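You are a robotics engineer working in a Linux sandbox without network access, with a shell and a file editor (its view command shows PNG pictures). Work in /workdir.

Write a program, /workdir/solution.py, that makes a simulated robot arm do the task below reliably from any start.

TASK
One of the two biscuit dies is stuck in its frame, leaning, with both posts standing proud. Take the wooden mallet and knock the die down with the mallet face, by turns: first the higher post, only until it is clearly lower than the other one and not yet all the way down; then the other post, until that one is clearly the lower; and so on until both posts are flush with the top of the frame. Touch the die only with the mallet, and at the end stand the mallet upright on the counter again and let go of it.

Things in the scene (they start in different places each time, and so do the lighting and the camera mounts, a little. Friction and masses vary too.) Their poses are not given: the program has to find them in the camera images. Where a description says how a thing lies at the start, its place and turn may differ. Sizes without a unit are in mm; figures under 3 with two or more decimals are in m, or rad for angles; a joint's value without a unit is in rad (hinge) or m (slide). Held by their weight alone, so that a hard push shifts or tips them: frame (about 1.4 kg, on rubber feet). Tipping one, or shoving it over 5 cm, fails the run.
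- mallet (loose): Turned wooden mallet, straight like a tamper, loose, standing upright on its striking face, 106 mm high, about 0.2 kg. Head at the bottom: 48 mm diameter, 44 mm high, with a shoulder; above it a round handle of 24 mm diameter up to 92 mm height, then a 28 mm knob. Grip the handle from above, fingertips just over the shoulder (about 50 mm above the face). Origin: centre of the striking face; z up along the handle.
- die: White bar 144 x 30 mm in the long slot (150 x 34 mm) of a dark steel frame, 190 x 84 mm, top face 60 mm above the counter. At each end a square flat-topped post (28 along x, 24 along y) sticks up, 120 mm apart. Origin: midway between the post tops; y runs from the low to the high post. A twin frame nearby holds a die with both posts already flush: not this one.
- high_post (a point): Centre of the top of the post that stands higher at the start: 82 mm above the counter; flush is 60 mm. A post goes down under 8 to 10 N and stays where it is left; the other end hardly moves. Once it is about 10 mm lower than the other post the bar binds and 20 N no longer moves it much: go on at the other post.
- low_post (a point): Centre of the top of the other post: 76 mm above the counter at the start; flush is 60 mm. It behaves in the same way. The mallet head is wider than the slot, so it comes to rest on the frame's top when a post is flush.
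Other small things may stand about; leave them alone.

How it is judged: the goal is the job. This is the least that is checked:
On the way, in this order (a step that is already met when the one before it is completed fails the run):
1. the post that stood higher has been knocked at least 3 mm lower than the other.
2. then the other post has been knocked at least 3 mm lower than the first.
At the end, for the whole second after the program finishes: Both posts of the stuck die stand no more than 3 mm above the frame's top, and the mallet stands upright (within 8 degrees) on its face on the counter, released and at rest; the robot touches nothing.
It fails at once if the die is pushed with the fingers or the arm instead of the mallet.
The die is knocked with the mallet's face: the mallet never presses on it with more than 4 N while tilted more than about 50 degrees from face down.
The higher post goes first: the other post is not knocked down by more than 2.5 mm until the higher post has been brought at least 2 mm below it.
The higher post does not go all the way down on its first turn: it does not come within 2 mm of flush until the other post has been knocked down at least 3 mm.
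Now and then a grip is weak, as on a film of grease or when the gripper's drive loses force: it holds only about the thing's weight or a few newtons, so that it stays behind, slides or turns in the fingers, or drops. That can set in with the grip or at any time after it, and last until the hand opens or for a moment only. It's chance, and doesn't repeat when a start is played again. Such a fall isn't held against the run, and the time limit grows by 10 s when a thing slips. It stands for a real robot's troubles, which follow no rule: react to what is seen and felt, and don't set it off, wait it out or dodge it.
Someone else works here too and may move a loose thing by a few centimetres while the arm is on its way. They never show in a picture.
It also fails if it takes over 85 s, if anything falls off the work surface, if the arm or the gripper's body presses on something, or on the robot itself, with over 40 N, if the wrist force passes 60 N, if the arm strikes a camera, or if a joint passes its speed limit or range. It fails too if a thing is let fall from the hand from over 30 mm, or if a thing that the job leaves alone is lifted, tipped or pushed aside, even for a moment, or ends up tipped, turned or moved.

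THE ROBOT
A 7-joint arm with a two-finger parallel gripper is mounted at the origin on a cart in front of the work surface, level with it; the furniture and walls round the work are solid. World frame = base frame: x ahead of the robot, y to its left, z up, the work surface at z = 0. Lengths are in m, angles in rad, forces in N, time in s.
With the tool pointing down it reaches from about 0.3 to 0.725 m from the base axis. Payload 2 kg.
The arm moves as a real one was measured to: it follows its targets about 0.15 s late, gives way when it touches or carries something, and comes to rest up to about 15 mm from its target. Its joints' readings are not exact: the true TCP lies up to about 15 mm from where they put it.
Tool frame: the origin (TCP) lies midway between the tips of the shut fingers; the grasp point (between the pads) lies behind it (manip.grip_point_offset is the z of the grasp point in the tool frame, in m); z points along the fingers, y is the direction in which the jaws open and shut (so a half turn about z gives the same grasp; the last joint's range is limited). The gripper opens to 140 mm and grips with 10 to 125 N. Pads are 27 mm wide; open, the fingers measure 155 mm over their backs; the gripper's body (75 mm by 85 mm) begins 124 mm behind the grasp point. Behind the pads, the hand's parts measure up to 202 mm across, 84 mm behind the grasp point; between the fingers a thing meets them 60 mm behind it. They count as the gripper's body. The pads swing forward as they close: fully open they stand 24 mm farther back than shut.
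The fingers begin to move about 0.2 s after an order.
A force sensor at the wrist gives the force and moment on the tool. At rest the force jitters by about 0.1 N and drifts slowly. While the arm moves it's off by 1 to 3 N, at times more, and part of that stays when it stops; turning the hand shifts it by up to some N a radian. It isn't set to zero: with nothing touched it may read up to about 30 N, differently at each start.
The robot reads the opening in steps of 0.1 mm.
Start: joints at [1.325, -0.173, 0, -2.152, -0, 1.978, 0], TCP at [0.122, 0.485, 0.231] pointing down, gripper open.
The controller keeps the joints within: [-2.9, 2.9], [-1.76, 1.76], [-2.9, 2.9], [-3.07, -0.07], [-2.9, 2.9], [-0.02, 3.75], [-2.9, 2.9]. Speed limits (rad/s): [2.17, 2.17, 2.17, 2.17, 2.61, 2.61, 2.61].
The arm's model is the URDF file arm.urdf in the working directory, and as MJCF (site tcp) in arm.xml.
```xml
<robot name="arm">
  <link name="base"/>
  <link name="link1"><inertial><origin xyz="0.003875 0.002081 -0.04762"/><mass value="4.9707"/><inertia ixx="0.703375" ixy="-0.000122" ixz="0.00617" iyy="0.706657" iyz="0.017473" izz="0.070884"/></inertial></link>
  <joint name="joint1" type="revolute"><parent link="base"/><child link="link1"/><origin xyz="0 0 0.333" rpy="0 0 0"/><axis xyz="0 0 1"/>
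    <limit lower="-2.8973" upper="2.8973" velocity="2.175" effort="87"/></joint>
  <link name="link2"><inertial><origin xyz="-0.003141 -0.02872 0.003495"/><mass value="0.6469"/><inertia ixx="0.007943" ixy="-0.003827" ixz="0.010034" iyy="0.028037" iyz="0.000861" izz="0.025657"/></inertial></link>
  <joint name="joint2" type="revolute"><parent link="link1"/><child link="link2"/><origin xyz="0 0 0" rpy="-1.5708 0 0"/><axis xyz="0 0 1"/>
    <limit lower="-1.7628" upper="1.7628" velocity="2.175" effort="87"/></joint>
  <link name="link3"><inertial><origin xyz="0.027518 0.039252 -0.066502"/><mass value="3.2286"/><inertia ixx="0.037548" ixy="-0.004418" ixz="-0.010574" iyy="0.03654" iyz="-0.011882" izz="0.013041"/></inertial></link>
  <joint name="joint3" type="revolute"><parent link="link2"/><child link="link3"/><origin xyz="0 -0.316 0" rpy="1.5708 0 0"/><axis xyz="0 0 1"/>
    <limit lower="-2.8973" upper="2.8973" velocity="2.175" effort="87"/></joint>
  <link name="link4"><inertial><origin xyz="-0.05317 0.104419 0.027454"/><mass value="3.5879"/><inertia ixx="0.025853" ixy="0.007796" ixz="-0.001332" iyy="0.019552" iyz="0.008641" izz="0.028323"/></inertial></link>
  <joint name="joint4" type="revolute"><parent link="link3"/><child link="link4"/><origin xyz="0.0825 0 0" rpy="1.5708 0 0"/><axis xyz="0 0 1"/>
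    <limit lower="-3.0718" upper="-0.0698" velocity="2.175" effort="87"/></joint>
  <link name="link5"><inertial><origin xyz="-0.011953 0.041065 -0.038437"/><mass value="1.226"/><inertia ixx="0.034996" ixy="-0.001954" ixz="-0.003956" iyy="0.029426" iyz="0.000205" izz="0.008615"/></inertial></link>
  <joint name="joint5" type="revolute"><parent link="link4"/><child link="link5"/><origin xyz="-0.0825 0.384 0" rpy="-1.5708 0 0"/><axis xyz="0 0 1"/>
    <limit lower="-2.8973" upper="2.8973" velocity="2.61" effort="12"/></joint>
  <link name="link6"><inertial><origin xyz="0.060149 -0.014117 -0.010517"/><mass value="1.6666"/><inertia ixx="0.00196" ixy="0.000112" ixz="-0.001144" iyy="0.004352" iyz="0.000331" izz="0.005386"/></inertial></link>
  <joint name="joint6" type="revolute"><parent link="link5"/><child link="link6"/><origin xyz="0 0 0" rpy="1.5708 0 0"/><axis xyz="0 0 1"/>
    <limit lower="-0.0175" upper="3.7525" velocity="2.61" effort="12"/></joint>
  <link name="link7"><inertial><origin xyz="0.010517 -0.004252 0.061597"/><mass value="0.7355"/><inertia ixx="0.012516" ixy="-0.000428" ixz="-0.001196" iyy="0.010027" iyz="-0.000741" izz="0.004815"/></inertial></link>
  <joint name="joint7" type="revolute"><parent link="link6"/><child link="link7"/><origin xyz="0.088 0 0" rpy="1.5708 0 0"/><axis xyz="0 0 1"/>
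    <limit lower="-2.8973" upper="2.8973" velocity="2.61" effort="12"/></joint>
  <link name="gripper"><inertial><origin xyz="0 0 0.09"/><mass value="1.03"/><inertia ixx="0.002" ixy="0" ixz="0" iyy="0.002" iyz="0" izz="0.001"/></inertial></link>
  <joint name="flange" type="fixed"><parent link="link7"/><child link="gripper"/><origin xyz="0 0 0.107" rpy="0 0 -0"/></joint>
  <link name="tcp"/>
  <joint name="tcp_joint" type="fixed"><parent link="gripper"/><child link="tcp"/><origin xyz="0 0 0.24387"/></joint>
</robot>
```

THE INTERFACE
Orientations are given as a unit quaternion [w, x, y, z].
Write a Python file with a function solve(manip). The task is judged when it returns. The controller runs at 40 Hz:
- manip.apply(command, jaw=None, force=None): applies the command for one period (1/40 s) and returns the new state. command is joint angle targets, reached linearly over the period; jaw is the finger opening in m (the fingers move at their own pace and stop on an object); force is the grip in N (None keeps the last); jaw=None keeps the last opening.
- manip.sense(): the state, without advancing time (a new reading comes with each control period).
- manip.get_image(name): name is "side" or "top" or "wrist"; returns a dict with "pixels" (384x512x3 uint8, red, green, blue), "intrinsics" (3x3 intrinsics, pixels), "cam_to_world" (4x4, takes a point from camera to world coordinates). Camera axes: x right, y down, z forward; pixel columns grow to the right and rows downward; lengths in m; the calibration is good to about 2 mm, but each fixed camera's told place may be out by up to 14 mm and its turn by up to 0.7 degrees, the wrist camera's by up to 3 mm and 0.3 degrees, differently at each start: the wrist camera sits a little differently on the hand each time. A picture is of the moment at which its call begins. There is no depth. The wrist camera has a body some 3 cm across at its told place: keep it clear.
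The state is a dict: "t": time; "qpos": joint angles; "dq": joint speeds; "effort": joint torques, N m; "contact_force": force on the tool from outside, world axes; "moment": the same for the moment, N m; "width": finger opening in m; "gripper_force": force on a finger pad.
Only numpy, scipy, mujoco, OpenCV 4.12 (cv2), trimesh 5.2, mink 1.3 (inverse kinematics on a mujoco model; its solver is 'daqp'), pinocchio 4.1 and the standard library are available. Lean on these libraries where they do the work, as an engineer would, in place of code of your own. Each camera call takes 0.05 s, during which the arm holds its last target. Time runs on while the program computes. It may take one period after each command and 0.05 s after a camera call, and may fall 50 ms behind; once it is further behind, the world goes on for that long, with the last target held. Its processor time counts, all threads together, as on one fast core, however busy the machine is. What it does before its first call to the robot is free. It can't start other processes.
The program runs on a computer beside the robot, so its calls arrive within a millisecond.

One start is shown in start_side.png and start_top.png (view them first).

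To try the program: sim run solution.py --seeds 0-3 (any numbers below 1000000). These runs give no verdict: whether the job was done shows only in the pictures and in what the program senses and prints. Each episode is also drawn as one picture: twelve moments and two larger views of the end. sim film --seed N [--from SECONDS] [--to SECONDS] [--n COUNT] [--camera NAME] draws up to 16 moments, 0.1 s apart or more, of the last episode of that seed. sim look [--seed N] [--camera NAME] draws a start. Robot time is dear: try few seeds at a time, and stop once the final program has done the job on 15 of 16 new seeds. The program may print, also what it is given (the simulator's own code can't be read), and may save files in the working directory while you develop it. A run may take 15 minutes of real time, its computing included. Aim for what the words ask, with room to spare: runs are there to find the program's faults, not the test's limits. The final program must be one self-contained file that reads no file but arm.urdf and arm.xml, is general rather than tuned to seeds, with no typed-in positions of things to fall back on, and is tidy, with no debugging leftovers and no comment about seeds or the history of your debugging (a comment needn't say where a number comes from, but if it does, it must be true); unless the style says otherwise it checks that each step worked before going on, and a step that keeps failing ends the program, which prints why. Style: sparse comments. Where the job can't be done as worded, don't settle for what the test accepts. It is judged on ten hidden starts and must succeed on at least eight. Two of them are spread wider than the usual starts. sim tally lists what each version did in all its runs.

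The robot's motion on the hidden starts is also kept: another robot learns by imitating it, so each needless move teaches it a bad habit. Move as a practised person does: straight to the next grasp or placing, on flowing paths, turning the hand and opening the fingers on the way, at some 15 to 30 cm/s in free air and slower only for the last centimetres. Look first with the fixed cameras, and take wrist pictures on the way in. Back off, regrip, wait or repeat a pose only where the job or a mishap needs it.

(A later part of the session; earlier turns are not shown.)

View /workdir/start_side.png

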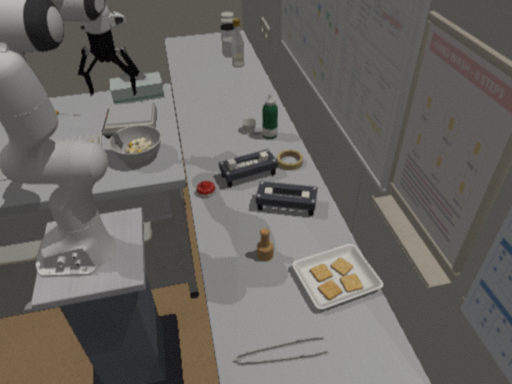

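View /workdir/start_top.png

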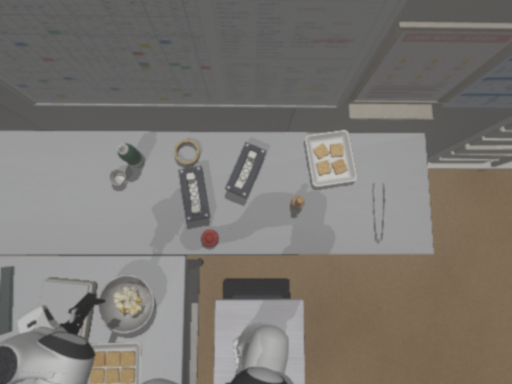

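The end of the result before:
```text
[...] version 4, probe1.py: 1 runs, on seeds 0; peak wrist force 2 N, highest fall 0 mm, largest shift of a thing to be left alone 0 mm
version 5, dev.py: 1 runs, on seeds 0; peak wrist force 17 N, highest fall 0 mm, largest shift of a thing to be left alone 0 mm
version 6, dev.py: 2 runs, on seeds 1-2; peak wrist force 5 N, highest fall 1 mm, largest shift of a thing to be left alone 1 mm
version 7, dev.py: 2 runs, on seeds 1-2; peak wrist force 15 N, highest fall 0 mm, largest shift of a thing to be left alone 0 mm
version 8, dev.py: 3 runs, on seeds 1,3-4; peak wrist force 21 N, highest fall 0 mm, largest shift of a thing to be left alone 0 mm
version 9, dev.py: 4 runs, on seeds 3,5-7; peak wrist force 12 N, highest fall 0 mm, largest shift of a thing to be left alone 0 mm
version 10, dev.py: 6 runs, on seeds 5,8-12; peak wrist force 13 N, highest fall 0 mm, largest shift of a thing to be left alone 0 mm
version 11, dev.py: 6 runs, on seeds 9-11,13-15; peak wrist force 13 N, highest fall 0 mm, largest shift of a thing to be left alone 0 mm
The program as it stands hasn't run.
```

```bash
cd /workdir && cat -n work.py | sed -n 304,752p
```

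```text
   304	def track_mallet(view, guess):
   305	    """Face centre of the mallet standing within some centimetres of guess, or None."""
   306	    middle = guess + 0.04 * UP
   307	    if not view.sees(middle, -25):
   308	        return None
   309	    shape = np.uint8(silhouette(view, guess))
   310	    halo = cv2.dilate(shape, np.ones((9, 9), np.uint8))
   311	    x, y, w, h = cv2.boundingRect(halo)
   312	    kernel = np.float32(2. * shape - halo)[y:y + h, x:x + w]
   313	    reach = int(0.08 * view.K[0, 0] / view.depth(middle))
   314	    evidence = np.pad(np.float32(np.where(view.wood, 1, np.where(view.fingers, 0, -1))), reach)
   315	    match = cv2.matchTemplate(evidence[y:y + h + 2 * reach, x:x + w + 2 * reach], kernel, cv2.TM_CCORR)
   316	    shift = np.array(cv2.minMaxLoc(match)[3]) - reach
   317	    pose = fit_mallet(view, at(view.backproject(view.project(middle) + shift, middle[2]), 0), guess[2])
   318	    return pose and pose[0]
   319	
   320	
   321	def find_mallet(top, side):
   322	    """Face centre of the standing mallet: the wood-coloured patch that has its shape in both fixed views."""
   323	    def candidates(view):
   324	        for blob, centre in view.wood_blobs(50, 1500):
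   325	            face = at(view.backproject(centre, 0.04), 0)
   326	            yield overlap(blob, silhouette(view, face)), face
   327	
   328	    pairs = [(a + b - 3 * apart(p, q), (p + q) / 2) for (a, p), (b, q) in product(candidates(top), candidates(side))]
   329	    score, face = max(pairs, key=lambda pair: pair[0], default=(0, None))
   330	    if score < 0.9:
   331	        raise Failure("the fixed cameras do not show the mallet")
   332	    return face
   333	
   334	
   335	def fallen_mallet(view, support):
   336	    """(face, axis) of the mallet lying on the counter, or standing at the height support(place); or None."""
   337	    guesses = []
   338	    for blob, centre in view.wood_blobs(400, 6000):
   339	        points = np.array([view.backproject(uv, HEAD) for uv in np.argwhere(blob)[::25, ::-1]])
   340	        length = np.linalg.svd(points - points.mean(0), full_matrices=False)[2][0]
   341	        for axis in (length, -length):
   342	            guesses.append((blob, view.backproject(centre, HEAD) - 0.042 * axis, axis))
   343	        for z in (0, FRAME_TOP):
   344	            z = support(view.backproject(centre, z + 0.04))
   345	            guesses.append((blob, at(view.backproject(centre, z + 0.04), z), UP))
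   346	    guesses.sort(key=lambda g: -overlap(g[0], silhouette(view, *g[1:])))
   347	    for blob, face, axis in guesses[:4]:
   348	        pose = fit_mallet(view, at(face, azimuth(axis)), face[2], lying=axis[2] < 0.5)
   349	        if pose and overlap(blob & ~view.fingers, silhouette(view, *pose) & ~view.fingers) > 0.78:
   350	            return pose
   351	    return None
   352	
   353	
   354	class Survey:
   355	    """The arm's calibration and the frames' poses, adjusted together to the screws seen from the wrist.
   356	
   357	    The unknowns are the offsets of joints 2 to 7, the camera mount's turn and shift, the exposure's lag,
   358	    and then the poses. A frame that turns out to have been moved is given a further pose."""
   359	    ARM_SPREAD = np.r_[[0.015] * 6, [0.003] * 3, [0.0015] * 3, 0.008]
   360	    POSE_SPREAD = np.array([0.02, 0.02, 0.12])
   361	    PIXEL_NOISE = 0.3
   362	
   363	    def __init__(self, frames):
   364	        self.prior = np.r_[0 * self.ARM_SPREAD, frames.ravel()]
   365	        self.x, self.cost = self.prior.copy(), 0.
   366	        self.current = [0, 1]
   367	        self.told_mount = None
   368	        self.joints, self.sightings = [], []
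   369	        self.scores = np.zeros((2, 2, len(LEVELS)))
   370	
   371	    def poses(self, x):
   372	        return x[len(self.ARM_SPREAD):].reshape(-1, 3)
   373	
   374	    @property
   375	    def offsets(self):
   376	        return np.r_[0, self.x[:6]]
   377	
   378	    @property
   379	    def frames(self):
   380	        return self.poses(self.x)[self.current]
   381	
   382	    def cameras(self, x, joints):
   383	        mount, offsets = np.eye(4), np.r_[0, x[:6]]
   384	        mount[:3, :3], mount[:3, 3] = cv2.Rodrigues(x[6:9])[0], x[9:12]
   385	        return np.array([tool_pose(q + offsets - x[12] * dq) for q, dq in joints]) @ (self.told_mount @ mount)
   386	
   387	    def correct(self, view):
   388	        if self.told_mount is None:
   389	            self.told_mount = np.linalg.inv(tool_pose(view.joints[0])) @ view.T
   390	        view.T = self.cameras(self.x, [view.joints])[0]
   391	        return view
   392	
   393	    def adjust(self, K, sightings, start, prior):
   394	        table = np.array(sightings)
   395	        picture, pose, screw = table[:, :3].astype(int).T
   396	        spread = np.r_[self.ARM_SPREAD, np.tile(self.POSE_SPREAD, len(self.poses(prior)))]
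   397	
   398	        def residuals(x):
   399	            T = self.cameras(x, self.joints)[picture]
   400	            points = on_plane(self.poses(x)[pose].T, SCREWS[screw], SCREW_TOP)
   401	            uv = np.einsum("ni,nij->nj", points - T[:, :3, 3], T[:, :3, :3]) @ K.T
   402	            return np.r_[(uv[:, :2] / uv[:, 2:] - table[:, 3:]).ravel() / self.PIXEL_NOISE, (x - prior) / spread]
   403	
   404	        return least_squares(residuals, start, x_scale=spread, ftol=0.01, max_nfev=8)
   405	
   406	    def add(self, view):
   407	        """Take in a picture. Two screws may add to a pose, but it takes three to set one up."""
   408	        self.joints.append(view.joints)
   409	        for f in range(2):
   410	            ids, pixels = find_screws(view, self.frames[f])
   411	            options = []
   412	            if len(ids) > 2 or len(ids) and any(row[1] == self.current[f] for row in self.sightings):
   413	                options.append((self.current[f], []))
   414	            if len(ids) > 2:
   415	                options.append((len(self.poses(self.x)), self.frames[f]))
   416	            for pose, extra in options:
   417	                sightings = self.sightings + [(len(self.joints) - 1, pose, i, *uv) for i, uv in zip(ids, pixels)]
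   418	                prior = np.r_[self.prior, extra]
   419	                fit = self.adjust(view.K, sightings, np.r_[self.x, extra], prior)
   420	                if fit.cost < self.cost + 4 * len(ids) - 2:
   421	                    self.x, self.cost, self.prior, self.sightings = fit.x, fit.cost, prior, sightings
   422	                    self.current[f] = pose
   423	                    self.scores[f] += post_scores(self.correct(view), self.frames[f])
   424	                    break
   425	
   426	    def revisit(self, view, f):
   427	        """Renew frame f's pose from one picture and return its posts' heights; None if it wasn't made out.
   428	
   429	        A post that is hidden, or seen from too straight above to tell, has the height nan."""
   430	        before = self.frames[f]
   431	        ids, pixels = find_screws(view, before)
   432	        if not len(ids):
   433	            return None
   434	
   435	        def residuals(p):
   436	            error = view.project(on_plane(p, SCREWS[ids], SCREW_TOP + p[3])) - pixels
   437	            return np.r_[error.ravel() / self.PIXEL_NOISE, p[3] / 0.0015]
   438	
   439	        fit = least_squares(residuals, np.r_[before, 0], method="lm")
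   440	        scores = post_scores(view, fit.x[:3], fit.x[3])
   441	        if fit.cost > 60 or not (scores.max() > 17 or len(ids) > 2 or apart(fit.x, before) < 0.008):
   442	            return None
   443	        self.poses(self.x)[self.current[f]] = fit.x[:3]
   444	        posts = on_plane(fit.x, POSTS, FRAME_TOP) - view.T[:3, 3]
   445	        slanted = np.hypot(posts[:, 0], posts[:, 1]) > 0.27 * abs(posts[:, 2])
   446	        weight = np.clip(scores - 0.85 * scores.max(1, keepdims=True), 0, None) + 1e-12
   447	        return np.where(slanted & (scores.max(1) > 14) & (fit.cost < 10), weight @ LEVELS / weight.sum(1), np.nan)
   448	
   449	    def gap(self, points):
   450	        """Level distance from each point to the nearer frame."""
   451	        local = [on_plane([0, 0, -f[2]], points[..., :2] - f[:2], 0)[..., :2] for f in self.frames]
   452	        return np.linalg.norm(np.clip(np.abs(local) - FRAME_HALF, 0, None), axis=-1).min(0)
   453	
   454	    def stuck_die(self):
   455	        """Index of the frame whose posts stand proud, and their heights; None while that is unclear."""
   456	        def support(f, heights):
   457	            return sum(row[abs(LEVELS - h) < 0.0012].max() for row, h in zip(self.scores[f], heights))
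   458	
   459	        cases = list(product(range(2), (PROUD, PROUD[::-1])))
   460	        evidence = np.array([support(f, heights) + support(1 - f, (0, 0)) for f, heights in cases])
   461	        second, best = np.argsort(evidence)[-2:]
   462	        return cases[best] if evidence[best] - evidence[second] > 12 else None
   463	
   464	
   465	# ---------------------------------------------------------------- motion
   466	
   467	def closing_speed(distance):
   468	    return min(np.sqrt(1.3 * ACCEL * distance), distance / (3 * DT))
   469	
   470	
   471	class Arm:
   472	    """Steers the TCP along blended straight legs, making up for the servo's lag, friction and sag."""
   473	
   474	    def __init__(self, manip):
   475	        self.manip, self.state = manip, manip.sense()
   476	        q = self.state["qpos"]
   477	        self.config = mink.Configuration(MODEL, q)
   478	        self.limits = [mink.ConfigurationLimit(MODEL, min_distance_from_limits=0.08)]
   479	        self.aim = mink.FrameTask("tcp", "site", 1., 0.5)
   480	        self.elbow = mink.PostureTask(MODEL, [0, 0, 0.03, 0, 0, 0, 0])
   481	        self.elbow.set_target(np.zeros(7))
   482	        T = tool_pose(q)
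   483	        self.pos, self.vel = T[:3, 3], np.zeros(3)
   484	        self.angles, self.spin = np.array([azimuth(T[:, 0]), 0]), np.zeros(2)  # yaw, pitch
   485	        self.recent = deque([np.r_[self.pos, self.angles]] * 8, 8)
   486	        self.plan, self.plan_time, self.target = deque([q] * (LAG + 1), LAG + 1), self.time, q
   487	        self.offsets, self.true_offsets = np.zeros(7), np.zeros(7)
   488	        self.trim, self.slack = np.zeros(7), np.zeros(7)
   489	        self.forces = deque([self.state["contact_force"][2]] * 10, 10)
   490	        self.pressing, self.push = False, 0.
   491	        self.jaw = None
   492	        self.leg = 0
   493	
   494	    @property
   495	    def tcp(self):
   496	        return tool_pose(self.state["qpos"] + self.true_offsets)[:3, 3]
   497	
   498	    @property
   499	    def time(self):
   500	        return self.state["t"]
   501	
   502	    def advance(self, velocity, spin):
   503	        change = velocity - self.vel
   504	        size = np.array([np.hypot(*change[:2])] * 2 + [abs(change[2])])
   505	        self.vel = self.vel + change * ACCEL * DT / np.maximum(size, ACCEL * DT)
   506	        self.spin = self.spin + np.clip(spin - self.spin, -4 * DT, 4 * DT)
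   507	        self.pos, self.angles = self.pos + self.vel * DT, self.angles + self.spin * DT
   508	        self.recent.append(np.r_[self.pos, self.angles])
   509	        smooth = np.mean(self.recent, 0)
   510	        hand = mink.SO3.from_matrix(Rotation.from_euler("ZYX", [*smooth[3:], np.pi]).as_matrix())
   511	        self.aim.set_target(mink.SE3.from_rotation_and_translation(hand, smooth[:3]))
   512	        for _ in range(2):
   513	            dq = mink.solve_ik(self.config, [self.aim, self.elbow], 1., "daqp", damping=1e-3, limits=self.limits)
   514	            self.config.integrate_inplace(dq, 1.)
   515	        self.plan.append(self.config.q)
   516	        self.offsets += 0.12 * (self.true_offsets - self.offsets)
   517	
   518	    def step(self, velocity=np.zeros(3), spin=np.zeros(2)):
   519	        self.advance(velocity, spin)
   520	        self.state = self.manip.sense()
   521	        self.plan_time = max(self.plan_time, self.time - 3 * DT) + DT
   522	        if self.plan_time < self.time + DT / 2:  # still catching up after a picture
   523	            return
   524	        q = self.plan[-1]
   525	        dq, ddq = (q - self.plan[-2]) / DT, (q - 2 * self.plan[-2] + self.plan[-3]) / DT ** 2
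   526	        J = np.zeros((6, 7))
   527	        mujoco.mj_jacBody(MODEL, self.config.data, J[:3], J[3:], MODEL.nbody - 1)
   528	        stiffness, damping = K_JOINT + J.T @ K_FLANGE @ J, D_JOINT + J.T @ D_FLANGE @ J
   529	        self.slack = np.clip(self.slack + dq * DT / 0.002, -1, 1)
   530	        if self.pressing:
   531	            self.pressing = self.push > 0 or self.vel[2] <= 0 or tool_pose(self.plan[0])[2, 3] < self.tcp[2]
   532	        else:
   533	            error = self.plan[0] - self.offsets - self.state["qpos"]
   534	            gain = 3 / (1 + (np.linalg.norm(self.vel) / 0.1) ** 2)
   535	            self.trim = np.clip(self.trim + gain * DT * stiffness @ error, -4 * FRICTION, 4 * FRICTION)
   536	        torque = (self.trim + FRICTION * self.slack + damping @ dq + self.config.get_inertia_matrix() @ ddq
   537	                  - self.push * J[2])
   538	        self.target = q - self.offsets + np.linalg.solve(stiffness, torque)
   539	        self.state = self.manip.apply(self.target, jaw=self.jaw, force=GRIP_FORCE)
   540	        self.forces.append(self.state["contact_force"][2])
   541	
   542	    def wait(self, seconds, until=lambda: False):
   543	        end = self.time + seconds
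   544	        while self.time < end and not until():
   545	            self.step()
   546	
   547	    def follow(self, route, yaw=None, pitch=0., turn_legs=None, corner=0.03, watch=lambda: False):
   548	        """Run through route() = [(point, speed), ...], read anew each period; True if watch() cut it short.
   549	
   550	        The hand turns to yaw and pitch during the first turn_legs legs (by default all but the last)."""
   551	        angles = np.array([self.angles[0] if yaw is None else yaw, pitch])
   552	        start, self.leg = self.pos, 0
   553	        while not watch():
   554	            legs = route()
   555	            point, speed = legs[self.leg]
   556	            heading = unit(point - (legs[self.leg - 1][0] if self.leg else start))
   557	            distance = (point - self.pos) @ heading
   558	            aside = point - self.pos - distance * heading
   559	            to_turn = abs(angles - self.angles).max()
   560	            turning = legs[self.leg:turn_legs or max(len(legs) - 1, 1)]
   561	            if self.leg + 1 < len(legs):
   562	                onward = legs[self.leg + 1][0] - point
   563	                bend = min(corner, np.linalg.norm(onward) / 2) * np.linalg.norm(unit(onward) - heading) / np.sqrt(2)
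   564	                if distance < bend + 0.002 and (len(turning) != 1 or to_turn < 0.3):
   565	                    self.leg += 1
   566	                    continue
   567	                carry = max(unit(onward) @ heading, 0) * legs[self.leg + 1][1] * (distance > 0)
   568	            elif np.linalg.norm(point - self.pos) < 0.0005 and to_turn < 0.01:
   569	                return False
   570	            else:
   571	                carry = 0
   572	            speed = np.sign(distance) * min(speed, np.hypot(carry, closing_speed(abs(distance))))
   573	            left = sum(np.linalg.norm(p - s) / v for s, (p, v) in zip([self.pos] + [p for p, _ in turning], turning))
   574	            self.step(heading * speed + unit(aside) * min(closing_speed(np.linalg.norm(aside)), CRUISE),
   575	                      np.clip((angles - self.angles) / max(0.8 * left, 0.2), -1.2, 1.2))
   576	        return True
   577	
   578	    def press(self, route, limit, travel=np.inf, shove=0., watch=lambda: False, **options):
   579	        """Follow a route that ends downward and bear down until the force reaches limit or the load has
   580	        given by travel. Returns the Touch, or None if watch() broke the move off before contact."""
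   581	        touch, broken_off = Touch(self), False
   582	
   583	        def done():
   584	            nonlocal broken_off
   585	            if touch.met is None and watch():
   586	                broken_off = True
   587	                return True
   588	            if self.leg < len(route()) - 1:
   589	                return False
   590	            touch.update()
   591	            if touch.met is None:
   592	                return False
   593	            self.pressing, self.push = True, max(self.push, shove)
   594	            return touch.force > limit or touch.travel > travel
   595	
   596	        try:
   597	            stopped = self.follow(route, watch=done, **options)
   598	            while not stopped and self.push < 22:
   599	                self.pressing, self.push = True, self.push + 14 * DT
   600	                self.step()
   601	                stopped = done()
   602	        finally:
   603	            self.push = 0.
   604	        return None if broken_off else touch
   605	
   606	    def picture(self, name):
   607	        if self.vel.any():  # the target stands still during the call, so run it ahead
   608	            self.manip.apply(self.target + 2 * (self.plan[-1] - self.plan[-2]))
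   609	        state = self.manip.sense()
   610	        view = View(self.manip.get_image(name), state)
   611	        self.state = self.manip.sense()
   612	        return view
   613	
   614	
   615	class Touch:
   616	    """Feels for the load under the tool during a downward move."""
   617	
   618	    def __init__(self, arm):
   619	        self.arm = arm
   620	        self.zero, self.force = np.inf, 0.
   621	        self.met = self.z = None
   622	        self.sinking = 0.
   623	
   624	    @property
   625	    def travel(self):
   626	        """How far the load will have given if the arm lets up now."""
   627	        return self.met - self.z + 3 * self.sinking * (self.force < SOLID)
   628	
   629	    def update(self):
   630	        forces, z = list(self.arm.forces), self.arm.tcp[2]
   631	        self.z, self.sinking = z, (self.z or z) - z
   632	        if self.met is None:
   633	            self.zero = min(self.zero + 0.05, np.median(forces[:-2]))
   634	        self.force = forces[-1] - self.zero
   635	        if self.met is None and self.force > 4:
   636	            self.met = z
   637	
   638	
   639	# ---------------------------------------------------------------- the job
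   640	
   641	class Job:
   642	    def __init__(self, manip):
   643	        self.arm = Arm(manip)
   644	        self.first_views = {name: self.arm.picture(name) for name in ("top", "side")}
   645	        self.survey = Survey(find_frames(self.first_views["top"]))
   646	        self.mallet = find_mallet(**self.first_views)
   647	        self.mallet_seen, self.looked = False, -np.inf
   648	        self.home = self.home_gap = None
   649	        self.die = self.heights = self.turn = None
   650	        self.grip = self.held_pixels = None
   651	        self.reach = GRIP_HEIGHT  # from the TCP down to the mallet's face
   652	
   653	    def look(self):
   654	        view = self.survey.correct(self.arm.picture("wrist"))
   655	        self.looked = self.arm.time
   656	        return view
   657	
   658	    def due(self, period=0.25):
   659	        return self.arm.time - self.looked > period
   660	
   661	    def survey_frames(self, view):
   662	        self.survey.add(view)
   663	        self.arm.true_offsets = self.survey.offsets
   664	
   665	    def finger_gap(self, xy, yaw):
   666	        pads = np.array(list(product((-0.014, 0, 0.014), (-1, 1)))) * (1, JAW_OPEN / 2 + 0.01)
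   667	        return self.survey.gap(on_plane(at(xy, yaw), pads, 0)).min()
   668	
   669	    def clear_yaw(self, xy, preferred):
   670	        """The yaw nearest to preferred at which the open fingers keep clear of both frames."""
   671	        preferred = azimuth(xy) + np.clip(preferred - azimuth(xy), -1.2, 1.2)
   672	        return preferred + max(np.radians(np.arange(-80, 81, 10)),
   673	                               key=lambda turn: min(self.finger_gap(xy, preferred + turn), 0.02) - 0.003 * abs(turn))
   674	
   675	    # ---- fetching the mallet
   676	
   677	    def spot_mallet(self, view):
   678	        """True if the mallet stands where it was thought to."""
   679	        face = track_mallet(view, self.mallet)
   680	        self.mallet_seen = face is not None
   681	        if face is None:
   682	            return False
   683	        shift, self.mallet = apart(face, self.mallet), face
   684	        return shift < 0.008
   685	
   686	    def descent(self):
   687	        return [(self.mallet + z * UP, speed) for z, speed in ((HOVER, CRUISE), (0.075, NEAR), (GRIP_HEIGHT, 0.09))]
   688	
   689	    def approach(self):
   690	        """Swing over both frames and down around the mallet's handle; False if that was broken off."""
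   691	        arm, start = self.arm, self.arm.pos
   692	        middle = self.survey.frames[:, :2].mean(0)
   693	        via, end = at(middle - 0.08 * unit(middle), LOOKOUT), at(self.mallet, HOVER + 0.01)
   694	        u = apart(via, start) / (apart(via, start) + apart(end, via))
   695	        control = (via - (1 - u) ** 2 * start - u ** 2 * end) / (2 * u * (1 - u))
   696	        curve = [((1 - s) ** 2 * start + 2 * s * (1 - s) * control + s ** 2 * end, s) for s in np.arange(1, 13) / 14]
   697	
   698	        def route():
   699	            return [(p + s ** 4 * at(self.mallet - end, 0), CRUISE) for p, s in curve] + self.descent()
   700	
   701	        def watch():
   702	            away, sinking = apart(arm.pos, self.mallet), arm.leg > len(curve)
   703	            if away < 0.07:
   704	                arm.jaw = JAW_OPEN
   705	            if arm.pos[2] < 0.065 or not self.due() or away > 0.25 and self.survey.gap(arm.pos) > 0.2:
   706	                return False
   707	            view = self.look()
   708	            if arm.pos[2] > 0.115:
   709	                self.survey_frames(view)
   710	            as_thought = away < 0.25 and self.spot_mallet(view)
   711	            if sinking and arm.pos[2] < 0.125:
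   712	                return not as_thought or self.survey.stuck_die() is None
   713	            return sinking and self.mallet_seen and not as_thought
   714	
   715	        yaw = self.clear_yaw(self.mallet, azimuth(self.mallet))
   716	        return not arm.follow(route, yaw, turn_legs=len(curve) + 1, corner=0.04, watch=watch)
   717	
   718	    def identify_die(self):
   719	        """Pick out the stuck die, passing over the frames again if the way in did not show it."""
   720	        arm = self.arm
   721	
   722	        def watch():
   723	            if self.due():
   724	                self.survey_frames(self.look())
   725	            if arm.tcp[2] > 0.12:
   726	                arm.jaw = JAW_WIDE
   727	            return self.survey.stuck_die() is not None
   728	
   729	        for frame in sorted(self.survey.frames, key=lambda f: apart(f, arm.pos)):
   730	            if self.survey.stuck_die() is None:
   731	                legs = [(at(arm.pos, LOOKOUT), NEAR), (at(frame, LOOKOUT), NEAR)]
   732	                arm.follow(lambda: legs, azimuth(frame), turn_legs=2, watch=watch)
   733	        if self.survey.stuck_die() is None:
   734	            raise Failure("could not tell which die is stuck")
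   735	        self.die, heights = self.survey.stuck_die()
   736	        self.heights, self.turn = heights.copy(), heights.argmax()
   737	
   738	    def reach_again(self):
   739	        """Rise, and come down around the handle afresh; False if that was broken off."""
   740	        arm = self.arm
   741	        arm.jaw = JAW_OPEN
   742	        above = at(arm.pos, max(arm.pos[2], self.mallet[2] + HOVER))
   743	
   744	        def watch():
   745	            if arm.leg < 2 or arm.pos[2] - self.mallet[2] < 0.065 or not self.due():
   746	                return False
   747	            return not self.spot_mallet(self.look())
   748	
   749	        yaw = self.clear_yaw(self.mallet, arm.angles[0])
   750	        return not arm.follow(lambda: [(above, NEAR)] + self.descent(), yaw, turn_legs=2, corner=0.015, watch=watch)
   751	
   752	    def squeeze(self):
```

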